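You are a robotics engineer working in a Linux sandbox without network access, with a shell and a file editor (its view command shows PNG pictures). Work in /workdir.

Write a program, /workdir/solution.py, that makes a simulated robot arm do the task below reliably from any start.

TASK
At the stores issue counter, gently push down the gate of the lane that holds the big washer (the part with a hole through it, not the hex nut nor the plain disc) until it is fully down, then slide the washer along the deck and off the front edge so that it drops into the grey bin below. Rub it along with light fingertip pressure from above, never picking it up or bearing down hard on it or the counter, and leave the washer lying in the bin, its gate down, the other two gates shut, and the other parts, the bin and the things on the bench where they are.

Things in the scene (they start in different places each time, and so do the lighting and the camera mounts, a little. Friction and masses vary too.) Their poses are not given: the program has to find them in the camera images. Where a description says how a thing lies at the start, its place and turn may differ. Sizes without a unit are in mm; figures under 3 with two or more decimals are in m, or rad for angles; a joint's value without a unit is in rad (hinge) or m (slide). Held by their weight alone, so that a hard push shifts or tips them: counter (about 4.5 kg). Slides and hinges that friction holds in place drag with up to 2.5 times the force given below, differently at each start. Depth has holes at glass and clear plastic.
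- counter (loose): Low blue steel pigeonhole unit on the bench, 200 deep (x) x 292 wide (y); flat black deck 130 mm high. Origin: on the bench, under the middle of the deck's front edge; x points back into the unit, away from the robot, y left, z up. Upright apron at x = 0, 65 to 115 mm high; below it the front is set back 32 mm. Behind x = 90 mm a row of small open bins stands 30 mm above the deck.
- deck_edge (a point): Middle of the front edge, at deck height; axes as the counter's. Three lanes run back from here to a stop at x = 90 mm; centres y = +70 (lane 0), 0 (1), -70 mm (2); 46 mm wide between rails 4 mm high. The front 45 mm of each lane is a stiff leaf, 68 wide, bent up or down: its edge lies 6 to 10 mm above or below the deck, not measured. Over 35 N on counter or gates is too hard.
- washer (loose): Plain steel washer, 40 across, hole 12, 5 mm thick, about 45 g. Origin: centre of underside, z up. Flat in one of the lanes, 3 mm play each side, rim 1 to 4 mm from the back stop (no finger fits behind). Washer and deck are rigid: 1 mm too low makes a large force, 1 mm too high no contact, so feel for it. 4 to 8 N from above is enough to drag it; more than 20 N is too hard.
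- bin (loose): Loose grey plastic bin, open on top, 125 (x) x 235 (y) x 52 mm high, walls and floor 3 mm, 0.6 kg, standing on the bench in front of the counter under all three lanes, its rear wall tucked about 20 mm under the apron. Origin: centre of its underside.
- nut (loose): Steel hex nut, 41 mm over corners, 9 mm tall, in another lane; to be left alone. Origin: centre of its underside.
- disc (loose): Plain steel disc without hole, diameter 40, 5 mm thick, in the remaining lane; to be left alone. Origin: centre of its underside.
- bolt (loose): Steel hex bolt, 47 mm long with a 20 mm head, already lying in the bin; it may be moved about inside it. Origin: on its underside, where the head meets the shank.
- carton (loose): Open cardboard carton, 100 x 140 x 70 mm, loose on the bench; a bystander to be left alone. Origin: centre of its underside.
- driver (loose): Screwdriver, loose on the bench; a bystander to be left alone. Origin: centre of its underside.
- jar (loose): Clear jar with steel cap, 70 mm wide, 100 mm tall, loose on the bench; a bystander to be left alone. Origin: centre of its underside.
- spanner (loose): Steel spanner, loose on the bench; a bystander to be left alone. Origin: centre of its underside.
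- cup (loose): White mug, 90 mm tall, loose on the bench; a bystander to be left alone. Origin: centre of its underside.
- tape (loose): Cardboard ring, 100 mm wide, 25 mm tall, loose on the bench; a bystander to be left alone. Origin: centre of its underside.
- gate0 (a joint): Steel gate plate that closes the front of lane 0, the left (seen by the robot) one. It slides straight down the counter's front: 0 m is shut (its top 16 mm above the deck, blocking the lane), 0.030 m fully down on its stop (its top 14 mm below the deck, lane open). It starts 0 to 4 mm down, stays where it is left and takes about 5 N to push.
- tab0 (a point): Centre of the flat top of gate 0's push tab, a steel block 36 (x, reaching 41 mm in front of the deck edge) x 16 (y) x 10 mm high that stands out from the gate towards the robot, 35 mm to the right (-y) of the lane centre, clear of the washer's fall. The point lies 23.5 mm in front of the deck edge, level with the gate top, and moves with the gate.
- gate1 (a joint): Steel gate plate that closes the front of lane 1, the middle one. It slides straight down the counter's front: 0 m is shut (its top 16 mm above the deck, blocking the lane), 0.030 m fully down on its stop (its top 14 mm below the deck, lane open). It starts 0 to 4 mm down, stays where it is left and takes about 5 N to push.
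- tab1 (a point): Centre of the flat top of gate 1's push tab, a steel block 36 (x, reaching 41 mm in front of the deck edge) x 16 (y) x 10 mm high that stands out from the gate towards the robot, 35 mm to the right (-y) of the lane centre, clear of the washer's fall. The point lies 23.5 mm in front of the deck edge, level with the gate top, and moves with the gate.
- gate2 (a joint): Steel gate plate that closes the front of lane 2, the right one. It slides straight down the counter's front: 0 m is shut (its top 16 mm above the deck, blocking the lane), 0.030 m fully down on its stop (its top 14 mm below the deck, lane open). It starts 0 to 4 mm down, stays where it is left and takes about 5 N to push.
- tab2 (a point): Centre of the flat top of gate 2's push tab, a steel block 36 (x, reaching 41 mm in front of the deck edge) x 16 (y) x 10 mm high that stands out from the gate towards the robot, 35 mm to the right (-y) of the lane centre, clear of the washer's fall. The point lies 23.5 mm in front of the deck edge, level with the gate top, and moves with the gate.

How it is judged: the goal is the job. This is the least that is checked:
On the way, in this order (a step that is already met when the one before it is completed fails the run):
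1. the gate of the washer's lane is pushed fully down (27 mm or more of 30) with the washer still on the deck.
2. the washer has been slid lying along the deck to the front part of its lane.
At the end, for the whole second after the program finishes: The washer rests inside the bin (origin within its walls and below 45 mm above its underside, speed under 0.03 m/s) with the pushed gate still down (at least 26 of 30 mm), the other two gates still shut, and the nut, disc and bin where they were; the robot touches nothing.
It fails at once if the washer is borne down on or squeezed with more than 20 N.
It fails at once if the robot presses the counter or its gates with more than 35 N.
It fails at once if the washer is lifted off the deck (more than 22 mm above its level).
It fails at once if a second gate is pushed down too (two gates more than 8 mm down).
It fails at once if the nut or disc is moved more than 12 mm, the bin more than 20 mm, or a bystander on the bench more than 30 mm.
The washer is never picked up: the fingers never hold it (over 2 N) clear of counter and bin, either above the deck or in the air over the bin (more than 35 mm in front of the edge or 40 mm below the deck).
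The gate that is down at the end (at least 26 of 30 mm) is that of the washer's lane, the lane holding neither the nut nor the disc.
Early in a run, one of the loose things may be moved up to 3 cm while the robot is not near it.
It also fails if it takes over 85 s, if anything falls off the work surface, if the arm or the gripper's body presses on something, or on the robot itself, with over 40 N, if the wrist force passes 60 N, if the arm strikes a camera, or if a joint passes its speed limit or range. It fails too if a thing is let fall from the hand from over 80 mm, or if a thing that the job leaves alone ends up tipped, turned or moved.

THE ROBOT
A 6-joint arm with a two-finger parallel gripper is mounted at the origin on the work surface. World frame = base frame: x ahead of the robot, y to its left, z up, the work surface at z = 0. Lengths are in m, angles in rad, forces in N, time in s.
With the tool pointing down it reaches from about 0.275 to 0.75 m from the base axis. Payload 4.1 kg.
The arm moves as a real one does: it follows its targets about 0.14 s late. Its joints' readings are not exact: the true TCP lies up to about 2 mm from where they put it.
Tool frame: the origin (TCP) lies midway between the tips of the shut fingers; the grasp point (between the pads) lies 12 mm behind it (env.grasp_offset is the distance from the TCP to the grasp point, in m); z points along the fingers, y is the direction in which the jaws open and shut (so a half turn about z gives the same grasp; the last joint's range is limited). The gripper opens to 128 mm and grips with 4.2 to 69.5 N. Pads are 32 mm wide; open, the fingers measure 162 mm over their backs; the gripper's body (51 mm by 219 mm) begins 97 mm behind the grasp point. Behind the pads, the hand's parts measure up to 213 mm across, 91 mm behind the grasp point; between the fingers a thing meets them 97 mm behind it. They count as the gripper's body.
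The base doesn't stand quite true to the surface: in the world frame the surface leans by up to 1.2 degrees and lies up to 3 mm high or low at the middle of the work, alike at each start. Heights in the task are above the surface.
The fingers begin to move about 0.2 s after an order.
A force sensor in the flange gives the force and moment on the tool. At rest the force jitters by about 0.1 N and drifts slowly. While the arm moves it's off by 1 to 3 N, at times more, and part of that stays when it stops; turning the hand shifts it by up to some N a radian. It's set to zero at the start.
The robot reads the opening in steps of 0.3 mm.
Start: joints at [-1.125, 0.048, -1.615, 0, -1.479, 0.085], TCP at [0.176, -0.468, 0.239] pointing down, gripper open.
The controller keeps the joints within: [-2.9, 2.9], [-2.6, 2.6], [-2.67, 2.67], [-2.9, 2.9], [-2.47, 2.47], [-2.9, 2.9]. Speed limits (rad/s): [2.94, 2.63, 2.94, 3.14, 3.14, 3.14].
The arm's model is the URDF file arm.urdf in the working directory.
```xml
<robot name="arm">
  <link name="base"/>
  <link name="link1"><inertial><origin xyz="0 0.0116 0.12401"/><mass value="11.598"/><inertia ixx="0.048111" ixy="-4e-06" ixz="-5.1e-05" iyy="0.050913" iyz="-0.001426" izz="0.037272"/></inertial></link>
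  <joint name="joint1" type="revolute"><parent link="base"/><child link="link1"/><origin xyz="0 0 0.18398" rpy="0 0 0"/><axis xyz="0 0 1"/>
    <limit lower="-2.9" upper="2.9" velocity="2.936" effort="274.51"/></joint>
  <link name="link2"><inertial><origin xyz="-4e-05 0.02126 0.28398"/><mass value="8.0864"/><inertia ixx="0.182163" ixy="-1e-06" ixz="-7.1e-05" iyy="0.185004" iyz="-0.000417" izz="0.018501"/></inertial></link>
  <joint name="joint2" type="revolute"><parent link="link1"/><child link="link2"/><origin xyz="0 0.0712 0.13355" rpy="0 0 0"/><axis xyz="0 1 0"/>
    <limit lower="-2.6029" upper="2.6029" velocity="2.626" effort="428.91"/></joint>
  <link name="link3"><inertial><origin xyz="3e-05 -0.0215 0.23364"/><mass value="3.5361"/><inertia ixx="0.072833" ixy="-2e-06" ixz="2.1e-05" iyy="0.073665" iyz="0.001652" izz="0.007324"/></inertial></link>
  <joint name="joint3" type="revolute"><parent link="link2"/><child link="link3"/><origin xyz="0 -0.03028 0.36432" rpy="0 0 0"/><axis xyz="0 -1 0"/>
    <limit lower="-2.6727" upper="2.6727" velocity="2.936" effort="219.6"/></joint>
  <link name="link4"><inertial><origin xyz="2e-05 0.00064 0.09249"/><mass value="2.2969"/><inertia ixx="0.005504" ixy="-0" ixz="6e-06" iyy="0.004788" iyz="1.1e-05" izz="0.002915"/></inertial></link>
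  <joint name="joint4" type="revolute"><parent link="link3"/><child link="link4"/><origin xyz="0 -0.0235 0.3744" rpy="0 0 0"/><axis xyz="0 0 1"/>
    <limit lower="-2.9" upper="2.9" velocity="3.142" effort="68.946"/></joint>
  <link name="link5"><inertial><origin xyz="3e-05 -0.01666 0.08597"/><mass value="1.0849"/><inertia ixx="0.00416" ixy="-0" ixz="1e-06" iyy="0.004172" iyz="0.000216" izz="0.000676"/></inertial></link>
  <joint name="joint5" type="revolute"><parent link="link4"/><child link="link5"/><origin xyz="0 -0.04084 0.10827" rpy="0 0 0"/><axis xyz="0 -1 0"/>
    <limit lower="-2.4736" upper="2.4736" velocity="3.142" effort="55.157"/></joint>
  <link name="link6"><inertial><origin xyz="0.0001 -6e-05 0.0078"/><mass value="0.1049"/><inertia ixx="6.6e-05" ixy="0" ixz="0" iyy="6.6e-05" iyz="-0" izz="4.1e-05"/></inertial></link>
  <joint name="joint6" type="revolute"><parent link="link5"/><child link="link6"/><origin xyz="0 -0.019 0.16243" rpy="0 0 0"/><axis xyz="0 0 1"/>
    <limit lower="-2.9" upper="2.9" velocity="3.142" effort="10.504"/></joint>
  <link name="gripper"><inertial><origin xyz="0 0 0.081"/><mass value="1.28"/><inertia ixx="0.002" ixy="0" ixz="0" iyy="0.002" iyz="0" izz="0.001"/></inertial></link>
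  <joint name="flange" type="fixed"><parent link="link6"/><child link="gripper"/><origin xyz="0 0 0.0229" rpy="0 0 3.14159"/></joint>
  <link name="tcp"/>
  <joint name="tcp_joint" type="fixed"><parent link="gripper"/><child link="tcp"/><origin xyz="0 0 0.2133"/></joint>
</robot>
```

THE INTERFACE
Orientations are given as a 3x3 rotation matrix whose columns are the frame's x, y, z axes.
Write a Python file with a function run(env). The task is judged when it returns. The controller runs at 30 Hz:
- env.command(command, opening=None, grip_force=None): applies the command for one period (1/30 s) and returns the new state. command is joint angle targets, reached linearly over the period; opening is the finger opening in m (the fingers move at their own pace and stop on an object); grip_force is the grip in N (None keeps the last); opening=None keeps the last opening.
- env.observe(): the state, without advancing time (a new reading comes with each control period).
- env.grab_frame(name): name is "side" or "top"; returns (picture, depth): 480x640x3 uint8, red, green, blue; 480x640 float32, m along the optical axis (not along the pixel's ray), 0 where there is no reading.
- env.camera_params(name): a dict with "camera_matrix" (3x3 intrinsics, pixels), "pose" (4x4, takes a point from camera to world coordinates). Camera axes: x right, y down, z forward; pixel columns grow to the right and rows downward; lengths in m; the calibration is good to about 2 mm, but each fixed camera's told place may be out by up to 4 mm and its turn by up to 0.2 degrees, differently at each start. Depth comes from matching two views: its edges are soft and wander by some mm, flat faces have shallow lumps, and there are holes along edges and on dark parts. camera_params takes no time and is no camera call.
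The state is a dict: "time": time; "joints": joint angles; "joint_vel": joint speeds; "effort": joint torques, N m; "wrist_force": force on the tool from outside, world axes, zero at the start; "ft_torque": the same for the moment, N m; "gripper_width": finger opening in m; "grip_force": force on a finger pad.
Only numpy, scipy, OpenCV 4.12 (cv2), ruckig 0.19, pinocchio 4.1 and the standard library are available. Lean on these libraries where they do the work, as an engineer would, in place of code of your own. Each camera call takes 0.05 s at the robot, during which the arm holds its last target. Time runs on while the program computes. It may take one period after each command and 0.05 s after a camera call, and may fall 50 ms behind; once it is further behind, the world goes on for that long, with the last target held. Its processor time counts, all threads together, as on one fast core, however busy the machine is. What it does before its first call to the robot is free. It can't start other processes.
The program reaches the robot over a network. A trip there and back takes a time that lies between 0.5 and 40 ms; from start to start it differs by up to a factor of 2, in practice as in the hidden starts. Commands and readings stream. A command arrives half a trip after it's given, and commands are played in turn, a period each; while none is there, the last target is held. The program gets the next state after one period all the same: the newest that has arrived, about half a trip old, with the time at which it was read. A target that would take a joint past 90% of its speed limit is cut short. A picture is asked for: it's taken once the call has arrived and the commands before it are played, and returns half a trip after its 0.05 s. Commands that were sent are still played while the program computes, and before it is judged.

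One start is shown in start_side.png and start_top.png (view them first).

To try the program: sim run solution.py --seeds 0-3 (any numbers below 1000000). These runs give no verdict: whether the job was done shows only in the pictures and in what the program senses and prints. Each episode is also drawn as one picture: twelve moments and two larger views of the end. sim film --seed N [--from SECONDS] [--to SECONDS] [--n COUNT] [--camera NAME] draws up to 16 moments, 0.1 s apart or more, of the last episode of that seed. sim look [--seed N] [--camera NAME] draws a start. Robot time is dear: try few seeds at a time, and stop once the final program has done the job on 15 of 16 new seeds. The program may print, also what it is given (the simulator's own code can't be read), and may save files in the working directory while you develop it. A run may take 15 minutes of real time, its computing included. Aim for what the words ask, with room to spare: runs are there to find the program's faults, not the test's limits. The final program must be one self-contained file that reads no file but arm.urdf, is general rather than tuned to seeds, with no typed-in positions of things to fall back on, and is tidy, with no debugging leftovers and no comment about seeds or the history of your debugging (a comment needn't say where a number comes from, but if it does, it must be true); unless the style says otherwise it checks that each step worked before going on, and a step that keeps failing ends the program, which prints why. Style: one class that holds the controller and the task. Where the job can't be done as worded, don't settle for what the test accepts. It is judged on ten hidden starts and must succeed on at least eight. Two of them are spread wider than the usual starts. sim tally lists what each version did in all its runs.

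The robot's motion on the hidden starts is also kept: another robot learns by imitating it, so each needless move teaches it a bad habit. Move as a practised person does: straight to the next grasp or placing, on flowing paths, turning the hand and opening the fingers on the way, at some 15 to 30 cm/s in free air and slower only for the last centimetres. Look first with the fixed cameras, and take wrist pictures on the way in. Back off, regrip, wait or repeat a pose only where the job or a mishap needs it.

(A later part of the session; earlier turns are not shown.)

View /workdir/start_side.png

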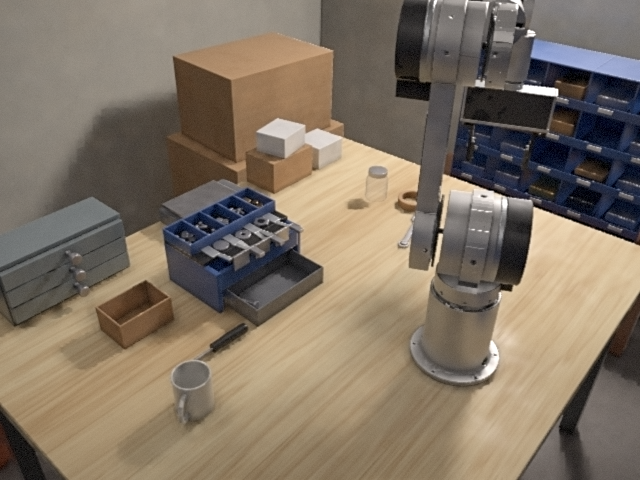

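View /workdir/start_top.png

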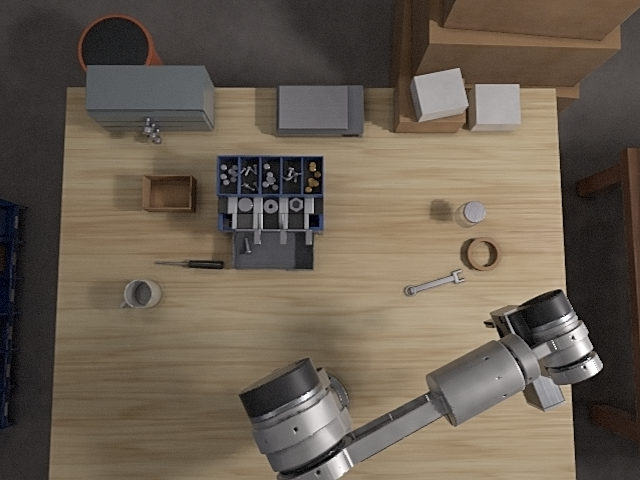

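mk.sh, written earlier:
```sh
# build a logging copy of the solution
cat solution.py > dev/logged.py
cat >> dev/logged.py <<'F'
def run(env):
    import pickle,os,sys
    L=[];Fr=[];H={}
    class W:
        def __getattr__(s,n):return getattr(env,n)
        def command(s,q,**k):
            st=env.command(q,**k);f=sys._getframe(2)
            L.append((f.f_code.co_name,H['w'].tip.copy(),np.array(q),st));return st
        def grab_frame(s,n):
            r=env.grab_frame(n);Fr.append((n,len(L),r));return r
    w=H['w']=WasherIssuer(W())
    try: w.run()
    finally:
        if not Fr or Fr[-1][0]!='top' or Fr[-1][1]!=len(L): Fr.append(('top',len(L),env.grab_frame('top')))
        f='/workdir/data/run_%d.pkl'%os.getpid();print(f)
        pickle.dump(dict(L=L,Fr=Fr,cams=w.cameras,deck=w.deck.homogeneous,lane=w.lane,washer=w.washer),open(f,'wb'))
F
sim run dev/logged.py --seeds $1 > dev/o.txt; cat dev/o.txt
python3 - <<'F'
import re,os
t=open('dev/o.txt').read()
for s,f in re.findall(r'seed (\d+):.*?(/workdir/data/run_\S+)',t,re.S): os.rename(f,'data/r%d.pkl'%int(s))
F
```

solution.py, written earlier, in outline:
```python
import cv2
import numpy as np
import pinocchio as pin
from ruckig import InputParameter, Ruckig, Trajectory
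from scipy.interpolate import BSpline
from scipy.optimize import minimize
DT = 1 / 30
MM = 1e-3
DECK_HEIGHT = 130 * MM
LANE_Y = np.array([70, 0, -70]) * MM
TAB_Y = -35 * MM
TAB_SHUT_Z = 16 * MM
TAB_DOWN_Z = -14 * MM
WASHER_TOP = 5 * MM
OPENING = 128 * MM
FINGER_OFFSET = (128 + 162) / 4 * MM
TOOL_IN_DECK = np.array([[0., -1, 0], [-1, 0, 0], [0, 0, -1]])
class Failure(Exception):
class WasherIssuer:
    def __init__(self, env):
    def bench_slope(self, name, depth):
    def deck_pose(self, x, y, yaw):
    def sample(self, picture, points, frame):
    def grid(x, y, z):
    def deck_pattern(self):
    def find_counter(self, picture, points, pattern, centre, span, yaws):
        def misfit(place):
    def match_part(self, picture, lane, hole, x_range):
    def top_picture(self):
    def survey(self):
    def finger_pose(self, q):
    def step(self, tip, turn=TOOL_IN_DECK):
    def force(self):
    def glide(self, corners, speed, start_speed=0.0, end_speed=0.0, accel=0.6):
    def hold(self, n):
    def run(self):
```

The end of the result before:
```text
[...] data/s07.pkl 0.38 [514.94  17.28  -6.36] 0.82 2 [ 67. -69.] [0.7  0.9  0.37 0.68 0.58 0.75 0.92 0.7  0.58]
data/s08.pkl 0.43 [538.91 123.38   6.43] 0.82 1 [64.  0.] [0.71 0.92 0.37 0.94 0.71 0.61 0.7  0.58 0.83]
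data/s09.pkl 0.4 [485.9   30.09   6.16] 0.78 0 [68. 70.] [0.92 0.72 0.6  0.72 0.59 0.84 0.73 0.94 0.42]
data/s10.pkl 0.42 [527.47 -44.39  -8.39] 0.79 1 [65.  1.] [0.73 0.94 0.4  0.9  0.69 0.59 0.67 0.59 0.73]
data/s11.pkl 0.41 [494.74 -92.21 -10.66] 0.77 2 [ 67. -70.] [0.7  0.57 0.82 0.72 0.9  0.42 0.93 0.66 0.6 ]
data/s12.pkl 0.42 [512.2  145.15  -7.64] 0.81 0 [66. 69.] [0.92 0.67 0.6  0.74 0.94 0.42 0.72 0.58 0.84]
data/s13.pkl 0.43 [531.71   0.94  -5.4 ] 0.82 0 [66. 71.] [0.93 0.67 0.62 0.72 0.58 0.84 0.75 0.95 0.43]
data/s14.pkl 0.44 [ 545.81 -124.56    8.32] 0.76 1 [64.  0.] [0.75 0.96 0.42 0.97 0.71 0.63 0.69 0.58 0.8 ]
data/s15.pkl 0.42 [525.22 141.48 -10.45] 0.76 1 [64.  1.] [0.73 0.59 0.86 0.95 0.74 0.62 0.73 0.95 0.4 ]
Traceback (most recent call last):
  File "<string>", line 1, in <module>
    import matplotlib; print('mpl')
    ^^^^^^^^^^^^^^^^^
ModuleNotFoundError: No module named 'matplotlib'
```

```bash
cd /workdir; cat > dev/pl.py <<'E'
import sys,pickle,numpy as np,cv2,pinocchio as pin
sys.path.insert(0,'.');import solution as S
m=pin.buildModelFromUrdf('arm.urdf');D=m.createData();F=m.getFrameId('tcp')
def load(s):
    d=pickle.load(open('data/r%s.pkl'%s,'rb'));L=d['L'];T=d['deck'];Ti=np.linalg.inv(T)
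    def fk(q):
        pin.framesForwardKinematics(m,D,q);return (Ti@D.oMf[F].homogeneous@[0,-S.FINGER_OFFSET,0,1])[:3]
    d.update(t=np.array([l[3]['time'] for l in L]),c=np.array([l[1] for l in L])*1e3,a=np.array([fk(l[3]['joints']) for l in L])*1e3,
      f=np.array([l[3]['wrist_force'] for l in L])@T[:3,:3],m=np.array([l[3]['ft_torque'] for l in L])@T[:3,:3],ph=[l[0] for l in L])
    return d
def plot(t,ys,title,w=1500,h=260,lim=None):
    im=np.full((h,w,3),255,np.uint8);lo,hi=lim or (min(y.min() for y in ys),max(y.max() for y in ys));hi+=1e-9
    X=lambda x:(50+(x-t[0])/(t[-1]-t[0])*(w-60));Y=lambda y:h-18-(y-lo)/(hi-lo)*(h-30)
    st=min(s for s in(.01,.02,.05,.1,.2,.5,1,2,5,10,20,50,100,200) if (hi-lo)/s<9)
    for v in np.arange(np.ceil(lo/st)*st,hi,st):
        cv2.line(im,(50,int(Y(v))),(w,int(Y(v))),(220,)*3);cv2.putText(im,'%g'%round(v,3),(2,int(Y(v))+4),0,.4,(0,0,0))
    for v in np.arange(np.ceil(t[0]),t[-1]):
        cv2.line(im,(int(X(v)),0),(int(X(v)),h-15),(220,)*3);cv2.putText(im,'%g'%v,(int(X(v))-5,h-3),0,.4,(0,0,0))
    for y,c in zip(ys,[(0,0,220),(0,150,0),(220,0,0),(0,0,0)]):cv2.polylines(im,[np.c_[X(t),Y(y)].astype(np.int32)],False,c,1,cv2.LINE_AA)
    cv2.putText(im,title,(60,14),0,.5,(0,0,0));return im
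if __name__=='__main__':
    d=load(sys.argv[1]);t=d['t'];k=(t>=float(sys.argv[2]))&(t<=float(sys.argv[3])) if len(sys.argv)>2 else t>=0
    t=t[k];c,a,f=d['c'][k],d['a'][k],d['f'][k]
    cv2.imwrite('dev/v.png',np.vstack([plot(t,f.T,'F xyz = rgb',h=380),plot(t,[c[:,2],a[:,2]],'z cmd, act',lim=(max(-22,c[:,2].min()),min(35,c[:,2].max())),h=380),plot(t,[c[:,0],a[:,0]],'x',lim=(-40,80)),plot(t,(a-c).T,'act-cmd',lim=(-2,2))]))
E
bash dev/mk.sh 0; python3 dev/pl.py 0
```

View /workdir/dev/v.png

```text
seed 0: ran (41.85 s)
  peaks (forces smoothed over 0.04 s; joint_speed as a share of its limit): {'wrist_N': 20.24, 'joint_speed': 0.37}
  printed:
    /workdir/data/run_4920.pkl
seed 0 drawn, picture: /workdir/pics/film_19_0.png
1 run
```

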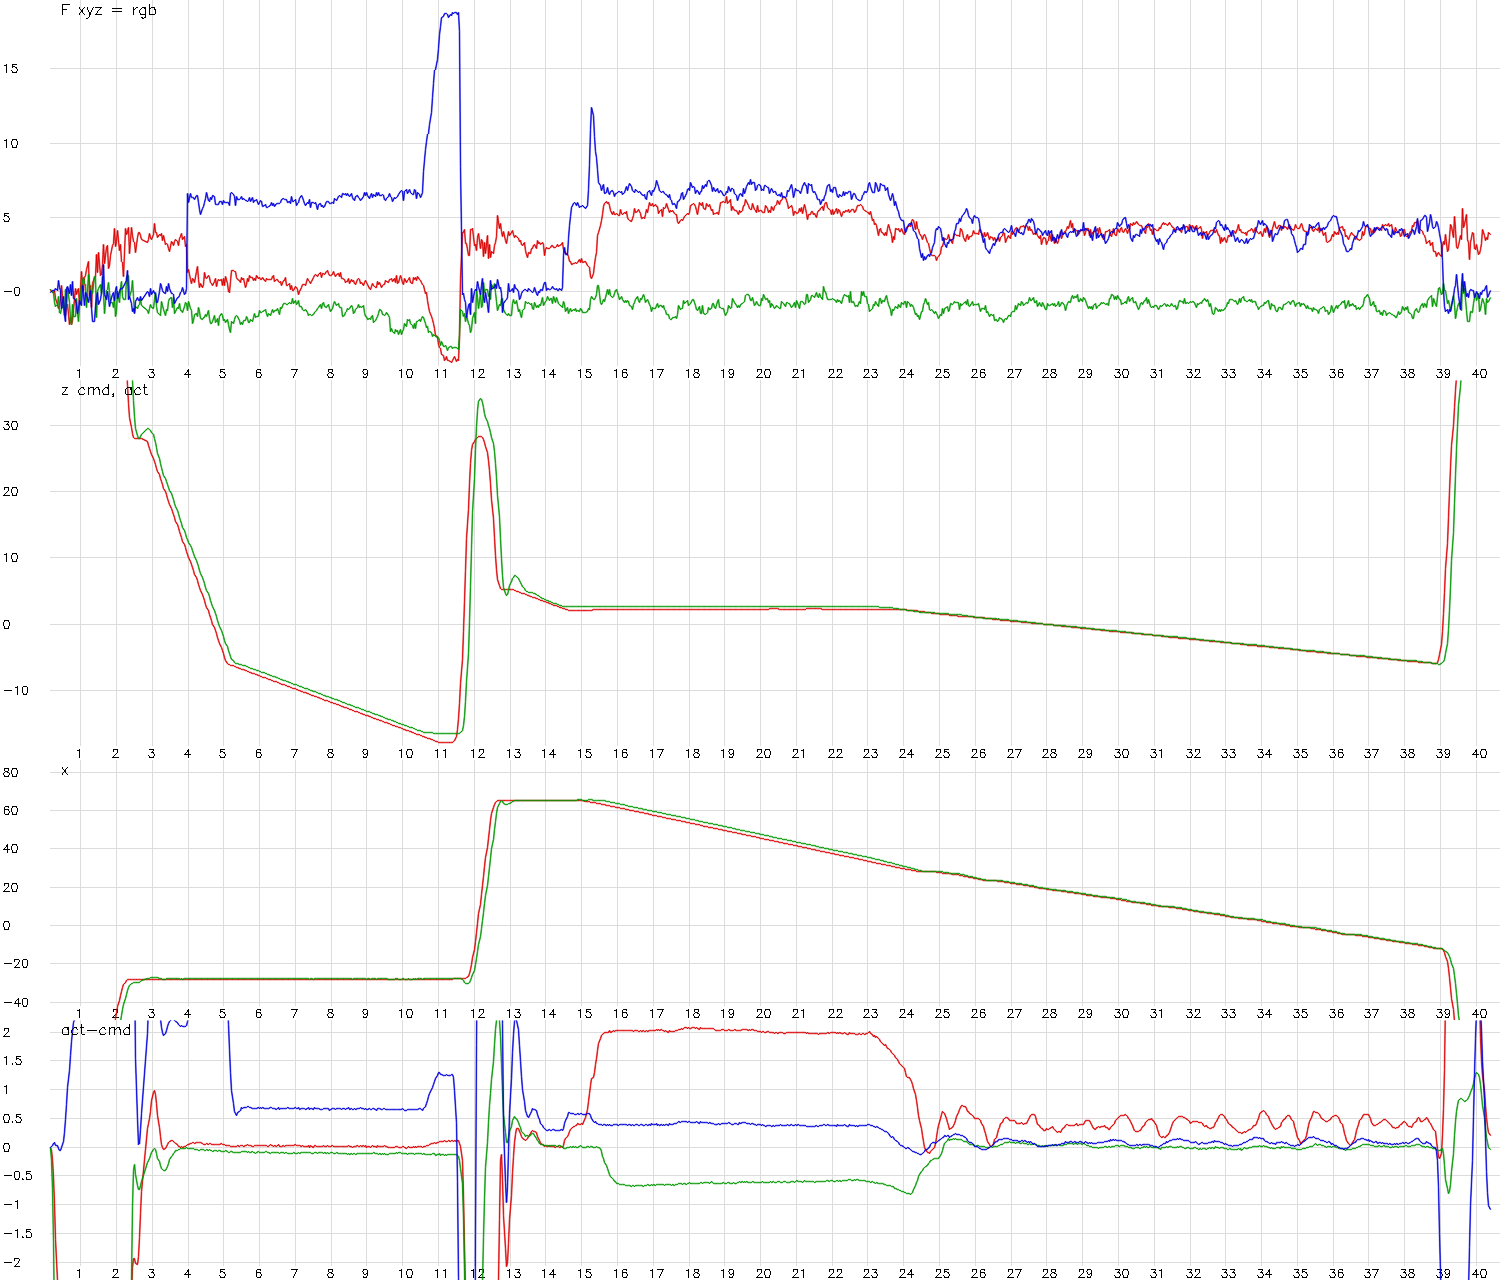

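View /workdir/pics/film_19_0.png

```bash
cd /workdir; cat > dev/fr.py <<'E'
import sys,numpy as np,cv2;sys.path.insert(0,'dev');from pl import load
tiles=[]
for s in sys.argv[1:]:
    d=load(s);row=[]
    for n,i,(im,dp) in d['Fr']:
        P=d['cams'][n];c=(np.linalg.inv(P['pose'])@d['deck']@[0.02,0,-.01,1])[:3];u=(P['camera_matrix']@c/c[2])[:2]
        row.append(cv2.resize(cv2.getRectSubPix(im[...,::-1].copy(),(150,150),tuple(map(float,u))),(480,480),interpolation=cv2.INTER_CUBIC))
    tiles+=row
while len(tiles)%4:tiles.append(tiles[0]*0)
cv2.imwrite('dev/w.png',np.vstack([np.hstack(tiles[i:i+4]) for i in range(0,len(tiles),4)]))
E
python3 dev/fr.py 0; python3 - <<'E'
import sys;sys.path.insert(0,'dev');from pl import *
np.set_printoptions(precision=2,suppress=True,linewidth=200)
d=load(0)
for i in np.where((d['t']>14.3)&(d['t']<16))[0]:print(round(d['t'][i],3),d['c'][i],d['a'][i],d['f'][i],d['m'][i],d['L'][i][3]['gripper_width'])
for a,b in((13.6,14.3),(14.7,15),(17,22),(28,36),(3.2,3.8),(6,9),(11.1,11.4)):
    k=(d['t']>a)&(d['t']<b);print(a,d['f'][k].mean(0),d['m'][k].mean(0)*1e3)
E
```

View /workdir/dev/w.png

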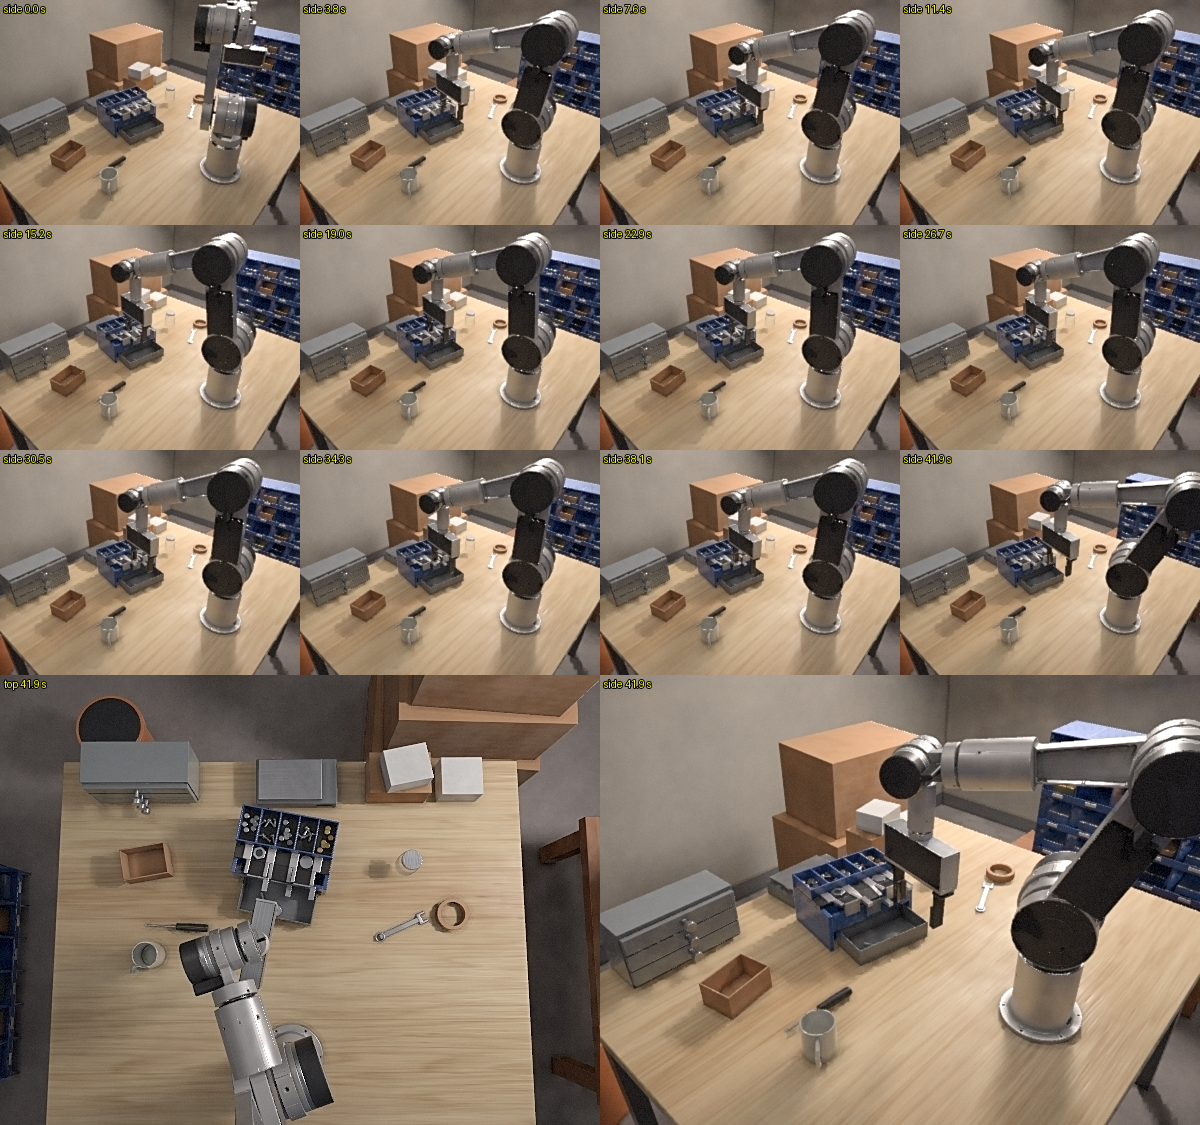

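```text
14.325 [65.    0.    2.67] [65.    0.01  2.96] [ 3.16 -0.57  0.09] [-0.04 -0.09  0.  ] 0.128104
14.358 [65.   0.   2.6] [65.01  0.02  2.89] [ 3.05 -0.79  0.07] [-0.04 -0.1  -0.  ] 0.128104
14.392 [65.    0.    2.53] [65.    0.02  2.82] [ 3.12 -0.82  0.2 ] [-0.04 -0.09 -0.  ] 0.128104
14.425 [65.    0.    2.47] [65.    0.01  2.76] [ 3.21 -0.95  0.11] [-0.05 -0.1  -0.  ] 0.128104
14.458 [65.   0.   2.4] [64.99  0.01  2.68] [ 3.3  -1.02  0.28] [-0.02 -0.1   0.01] 0.128104
14.492 [65.    0.    2.33] [65.03 -0.02  2.66] [ 2.88 -0.62  2.54] [ 0.02 -0.15  0.02] 0.128104
14.525 [65.    0.    2.27] [65.11 -0.03  2.67] [ 2.62 -0.85  2.98] [-0.01 -0.15  0.01] 0.128104
14.558 [65.   0.   2.2] [65.14 -0.03  2.67] [ 2.65 -1.3   2.51] [-0.05 -0.13 -0.  ] 0.128104
14.592 [65.    0.    2.13] [65.18 -0.01  2.67] [ 2.53 -1.03  2.55] [-0.07 -0.14 -0.01] 0.128104
14.625 [65.    0.    2.07] [65.22 -0.01  2.67] [ 2.39 -1.45  3.58] [-0.08 -0.17 -0.01] 0.128104
14.658 [65.    0.    2.07] [65.27 -0.02  2.67] [ 2.02 -1.24  4.49] [-0.07 -0.2  -0.01] 0.128104
14.692 [65.    0.    2.07] [65.31  0.01  2.65] [ 2.06 -1.1   5.09] [-0.07 -0.21 -0.01] 0.128104
14.725 [65.    0.    2.07] [65.33 -0.    2.65] [ 1.86 -1.29  5.69] [-0.08 -0.23 -0.02] 0.128104
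14.758 [65.    0.    2.07] [65.36  0.    2.64] [ 1.94 -1.21  5.94] [-0.09 -0.23 -0.01] 0.128104
14.792 [65.    0.    2.07] [65.36 -0.01  2.63] [ 1.88 -1.25  5.99] [-0.09 -0.24 -0.01] 0.128104
14.825 [65.    0.    2.07] [65.37  0.01  2.63] [ 1.95 -1.13  5.96] [-0.1  -0.24 -0.01] 0.128104
14.858 [65.    0.    2.07] [65.38 -0.    2.64] [ 1.9  -1.34  5.81] [-0.1  -0.24 -0.02] 0.128104
14.892 [65.    0.    2.07] [65.4  -0.    2.64] [ 1.95 -1.27  6.03] [-0.1  -0.23 -0.01] 0.128104
14.925 [65.    0.    2.07] [65.4   0.01  2.64] [ 2.18 -1.3   5.64] [-0.11 -0.23 -0.02] 0.128104
14.958 [65.    0.    2.07] [65.4   0.02  2.64] [ 1.95 -1.12  5.73] [-0.1  -0.23 -0.02] 0.128104
14.992 [65.    0.    2.07] [65.4   0.01  2.65] [ 2.27 -1.18  5.75] [-0.11 -0.23 -0.01] 0.128104
15.025 [65.    0.    2.07] [65.39 -0.    2.63] [ 1.95 -1.39  5.79] [-0.1  -0.22 -0.02] 0.128104
15.117 [64.87  0.    2.06] [65.39 -0.    2.63] [ 2.05 -1.36  5.62] [-0.1  -0.23 -0.02] 0.128104
15.15 [64.73  0.    2.05] [65.38  0.01  2.63] [ 1.76 -1.33  5.84] [-0.1  -0.25 -0.02] 0.128104
15.183 [64.6   0.    2.05] [65.39  0.01  2.63] [ 1.72 -1.12  6.91] [-0.1  -0.27 -0.01] 0.128104
15.217 [64.47  0.    2.05] [65.39 -0.    2.62] [ 1.65 -1.21  8.59] [-0.09 -0.35 -0.01] 0.128104
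15.25 [64.33  0.    2.06] [65.4   0.01  2.6 ] [ 1.05 -0.54 10.94] [ 0.05 -0.38  0.03] 0.128104
15.283 [64.21  0.    2.09] [65.4   0.    2.59] [ 0.88 -0.34 12.4 ] [ 0.12 -0.43  0.05] 0.128104
15.317 [64.17  0.    2.13] [65.38 -0.    2.57] [ 1.23 -0.52 11.87] [ 0.13 -0.46  0.05] 0.128104
15.35 [64.09  0.    2.16] [65.38 -0.01  2.59] [ 1.85 -0.49 10.47] [ 0.14 -0.52  0.07] 0.128104
15.383 [63.96  0.    2.19] [65.39 -0.01  2.62] [ 2.28 -0.36  9.45] [ 0.19 -0.62  0.07] 0.128104
15.417 [63.83  0.    2.2 ] [65.37  0.    2.6 ] [ 2.63 -0.16  9.01] [ 0.23 -0.71  0.09] 0.128104
15.45 [63.69  0.    2.22] [65.38 -0.01  2.63] [3.82 0.44 8.2 ] [ 0.27 -0.81  0.1 ] 0.128104
15.483 [63.56  0.    2.23] [65.35 -0.01  2.62] [4.02 0.43 7.36] [ 0.32 -0.89  0.12] 0.128104
15.517 [63.43  0.    2.23] [65.32 -0.03  2.62] [ 4.47 -0.69  7.13] [ 0.14 -0.97  0.06] 0.128104
15.55 [63.29  0.    2.23] [65.24 -0.07  2.63] [ 4.82 -0.85  6.8 ] [ 0.14 -1.    0.05] 0.128104
15.583 [63.16  0.    2.24] [65.12 -0.16  2.61] [ 5.23 -0.69  7.01] [ 0.13 -1.    0.05] 0.128104
15.617 [63.03  0.    2.24] [65.   -0.21  2.63] [ 5.77 -0.52  7.24] [ 0.11 -1.01  0.05] 0.128104
15.65 [62.89  0.    2.24] [64.88 -0.26  2.63] [ 5.92 -0.65  6.6 ] [ 0.1  -1.01  0.05] 0.128104
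15.683 [62.76  0.    2.24] [64.74 -0.33  2.62] [ 6.05 -0.08  6.66] [ 0.1  -1.02  0.05] 0.128104
15.717 [62.63  0.    2.24] [64.62 -0.37  2.63] [5.93 0.17 6.99] [ 0.12 -1.03  0.05] 0.128104
15.75 [62.49  0.    2.24] [64.48 -0.42  2.62] [ 6.03 -0.19  6.65] [ 0.1  -1.03  0.04] 0.128104
15.783 [62.36  0.    2.24] [64.38 -0.47  2.63] [5.8  0.17 6.57] [ 0.11 -1.    0.05] 0.128104
15.817 [62.23  0.    2.24] [64.22 -0.52  2.61] [ 5.47 -0.28  6.73] [ 0.08 -1.02  0.04] 0.128104
15.85 [62.09  0.    2.24] [64.1  -0.54  2.62] [ 5.19 -0.39  6.81] [ 0.03 -1.02  0.02] 0.128104
15.883 [61.96  0.    2.24] [63.98 -0.56  2.62] [ 5.41 -0.32  6.65] [ 0.02 -1.02  0.02] 0.128104
15.917 [61.83  0.    2.24] [63.84 -0.6   2.63] [ 5.18 -0.11  6.43] [ 0.06 -1.    0.03] 0.128104
15.95 [61.69  0.    2.24] [63.71 -0.6   2.63] [5.2  0.12 6.64] [ 0.04 -1.01  0.02] 0.128104
15.983 [61.56  0.    2.24] [63.59 -0.63  2.62] [5.29 0.13 6.61] [ 0.03 -1.03  0.01] 0.128104
13.6 [ 3.06 -0.71  0.17] [-36.45 -94.99   1.71]
14.7 [ 1.99 -1.23  5.84] [ -97.45 -232.97  -14.94]
17 [ 5.58 -0.85  6.77] [  -37.64 -1040.05     2.68]
28 [ 4.11 -0.83  4.01] [ -41.64 -462.75    2.7 ]
3.2 [ 3.39 -1.02 -0.04] [-44.06 -99.86   1.67]
6 [ 0.78 -1.13  6.11] [-158.81  116.27  -37.25]
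11.1 [-4.57 -3.73 18.66] [-696.44  390.49 -208.68]
```

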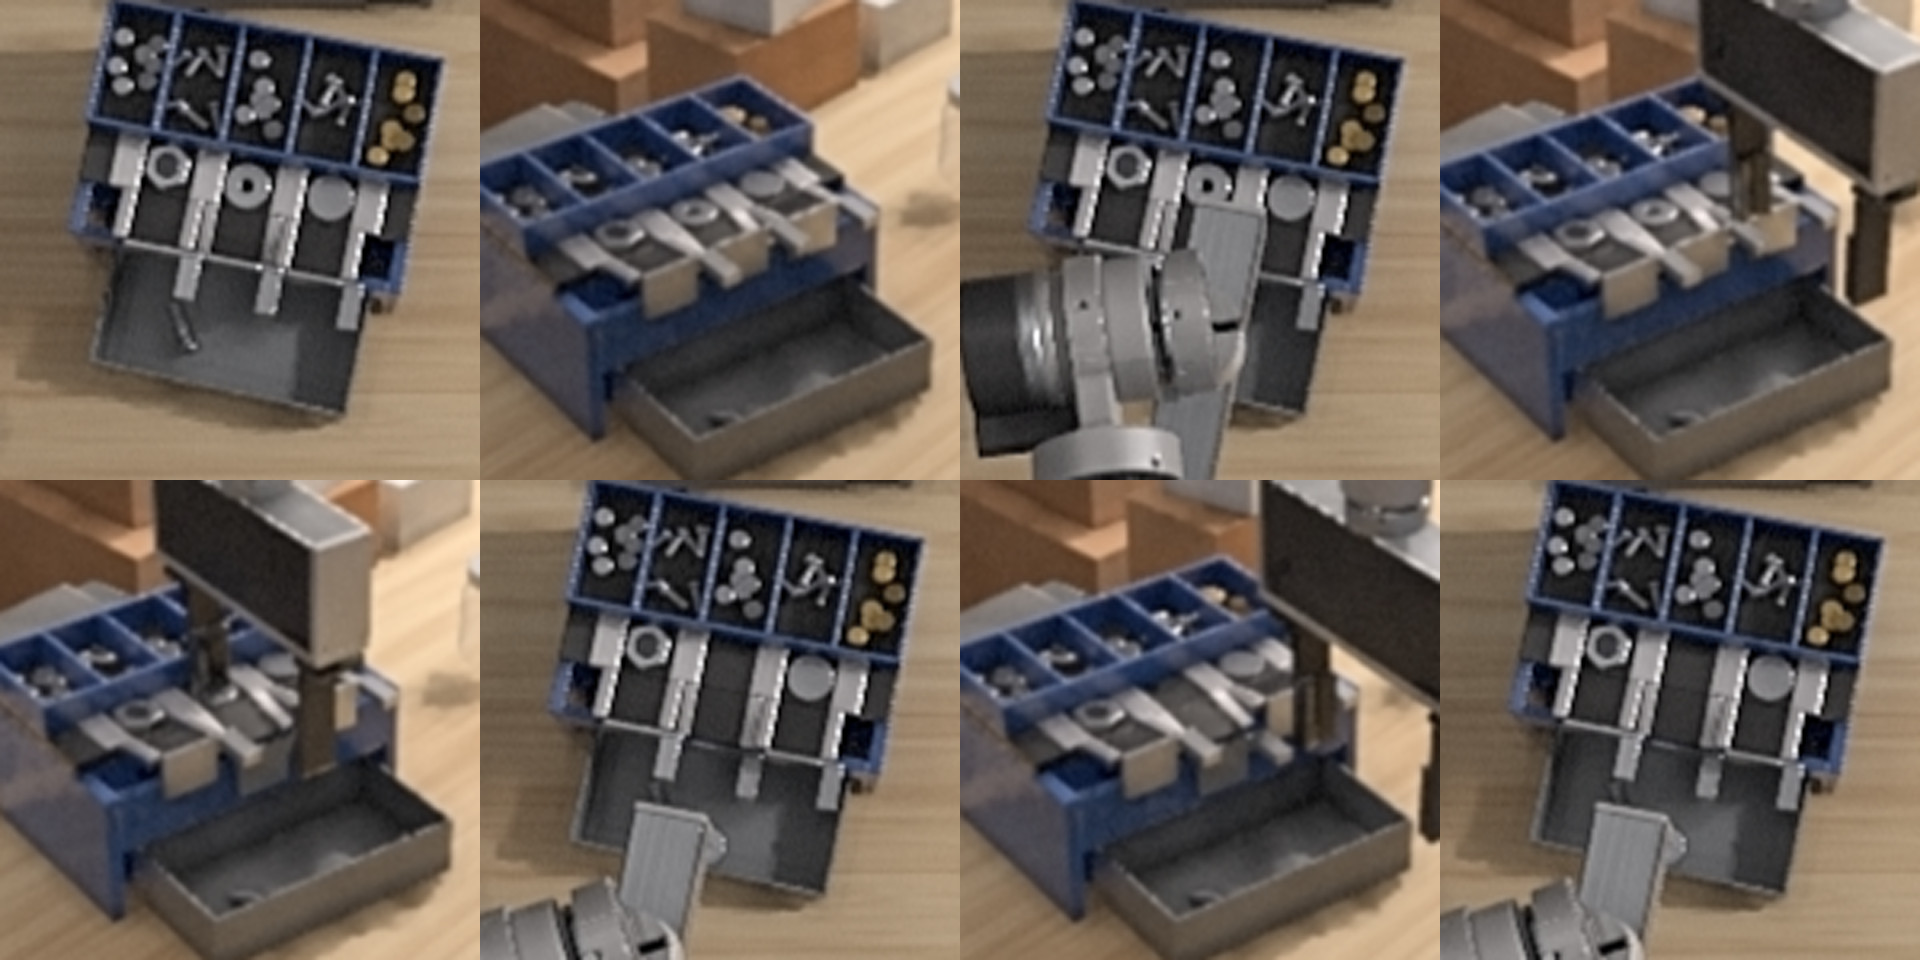

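```bash
cd /workdir; sim film --seed 0 --from 38.6 --to 40.1 --n 16; sim film --seed 0 --from 38.6 --to 40.1 --n 9 --camera top; ls -t pics | head -3
```

```text
picture: /workdir/pics/part_0_0.png
picture: /workdir/pics/part_1_0.png
part_1_0.png
part_0_0.png
film_19_0.png
```

View /workdir/pics/part_0_0.png

View /workdir/pics/part_1_0.png

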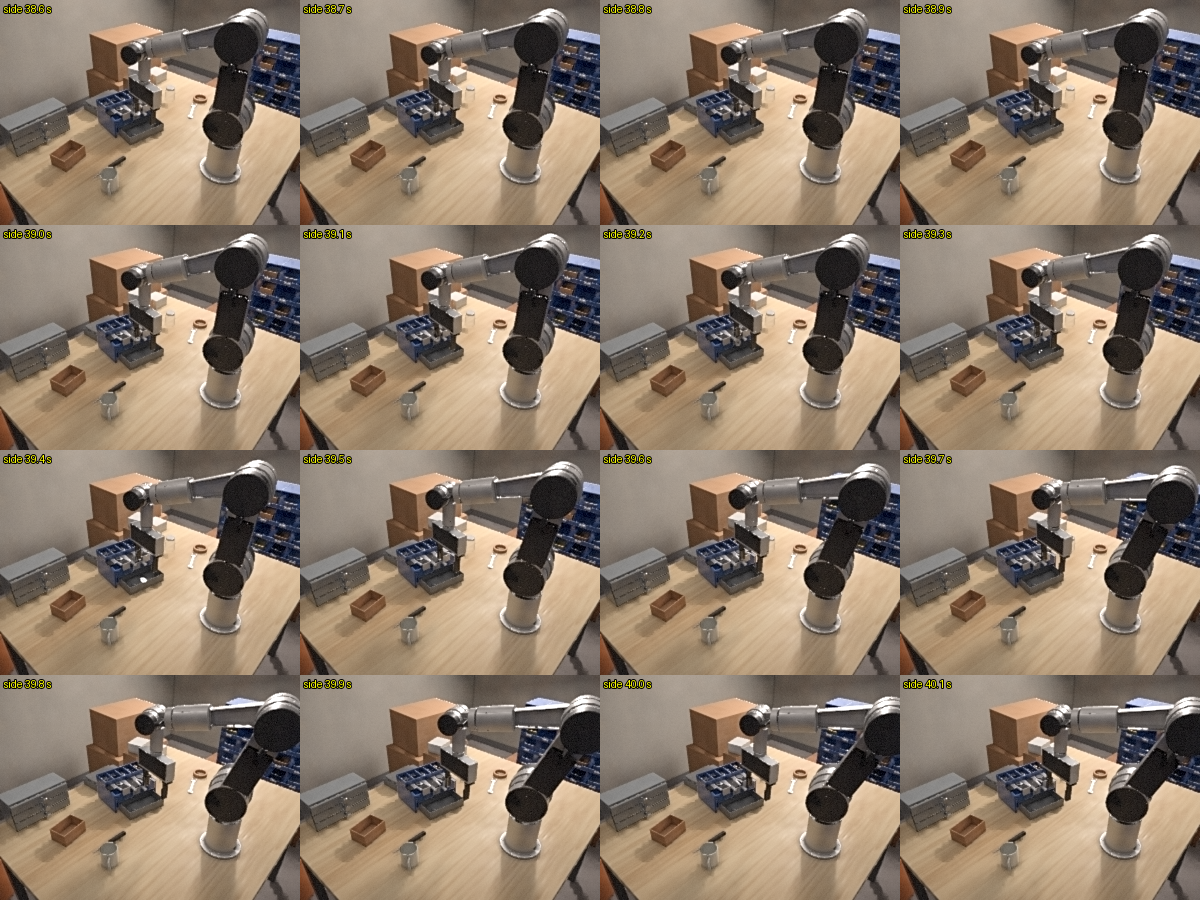

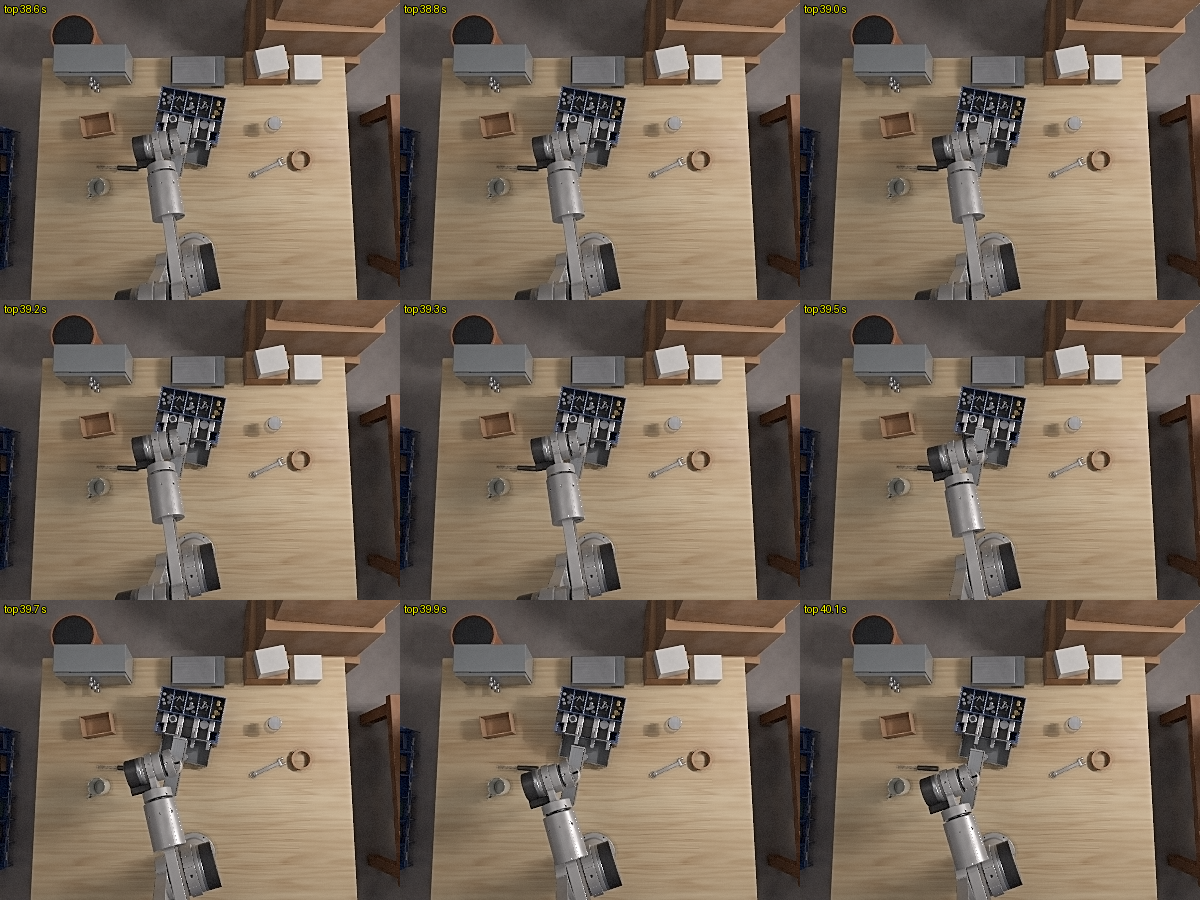

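```bash
cd /workdir; cat > dev/id.py <<'E'
import sys;sys.path.insert(0,'dev');from pl import *
from scipy.signal import lsim
from scipy.optimize import least_squares
np.set_printoptions(precision=3,suppress=True,linewidth=200)
d=load(0);t=d['t'];Q=np.array([l[2] for l in d['L']]);A=np.array([l[3]['joints'] for l in d['L']])
k=(t>11.3)&(t<14.2);tt=np.arange(t[k][0],t[k][-1],.005)
out=[]
for j in (0,1,2,4):
    u=Q[k,j]-Q[k,j][0];y=A[k,j]-Q[k,j][0]
    def sim(p):
        w,z,T,dl=p;_,o,_=lsim(([T*w*w,w*w],[1,2*z*w,w*w]),np.interp(tt-dl,t[k],u),tt-tt[0]);return np.interp(t[k],tt,o)
    r=least_squares(lambda p:sim(p)-y,[12,.4,0.01,.08]);print(j,r.x,r.fun.std()*1e3,np.ptp(u))
    out.append(plot(t[k],[u,y,sim(r.x)],'j%d'%(j+1)))
out.append(plot(t[k],[d['c'][k,2],d['a'][k,2]],'z'))
cv2.imwrite('dev/v.png',np.vstack(out))
print(t[:5],np.diff(t).max())
E
python3 dev/id.py
```

View /workdir/dev/v.png

```text
0 [10.454  0.778 -0.081 -0.073] 0.7166628909244263 0.03697840747012929
1 [15.855  0.577 -0.     0.077] 1.3700170280053066 0.2733091751566479
2 [17.311  0.571 -0.     0.069] 0.9565497305326918 0.31226498282960957
4 [49.759  2.059 -0.019  0.043] 0.8097642888366446 0.09954917122993212
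[0.142 0.175 0.208 0.242 0.275] 0.1499999999999999
```

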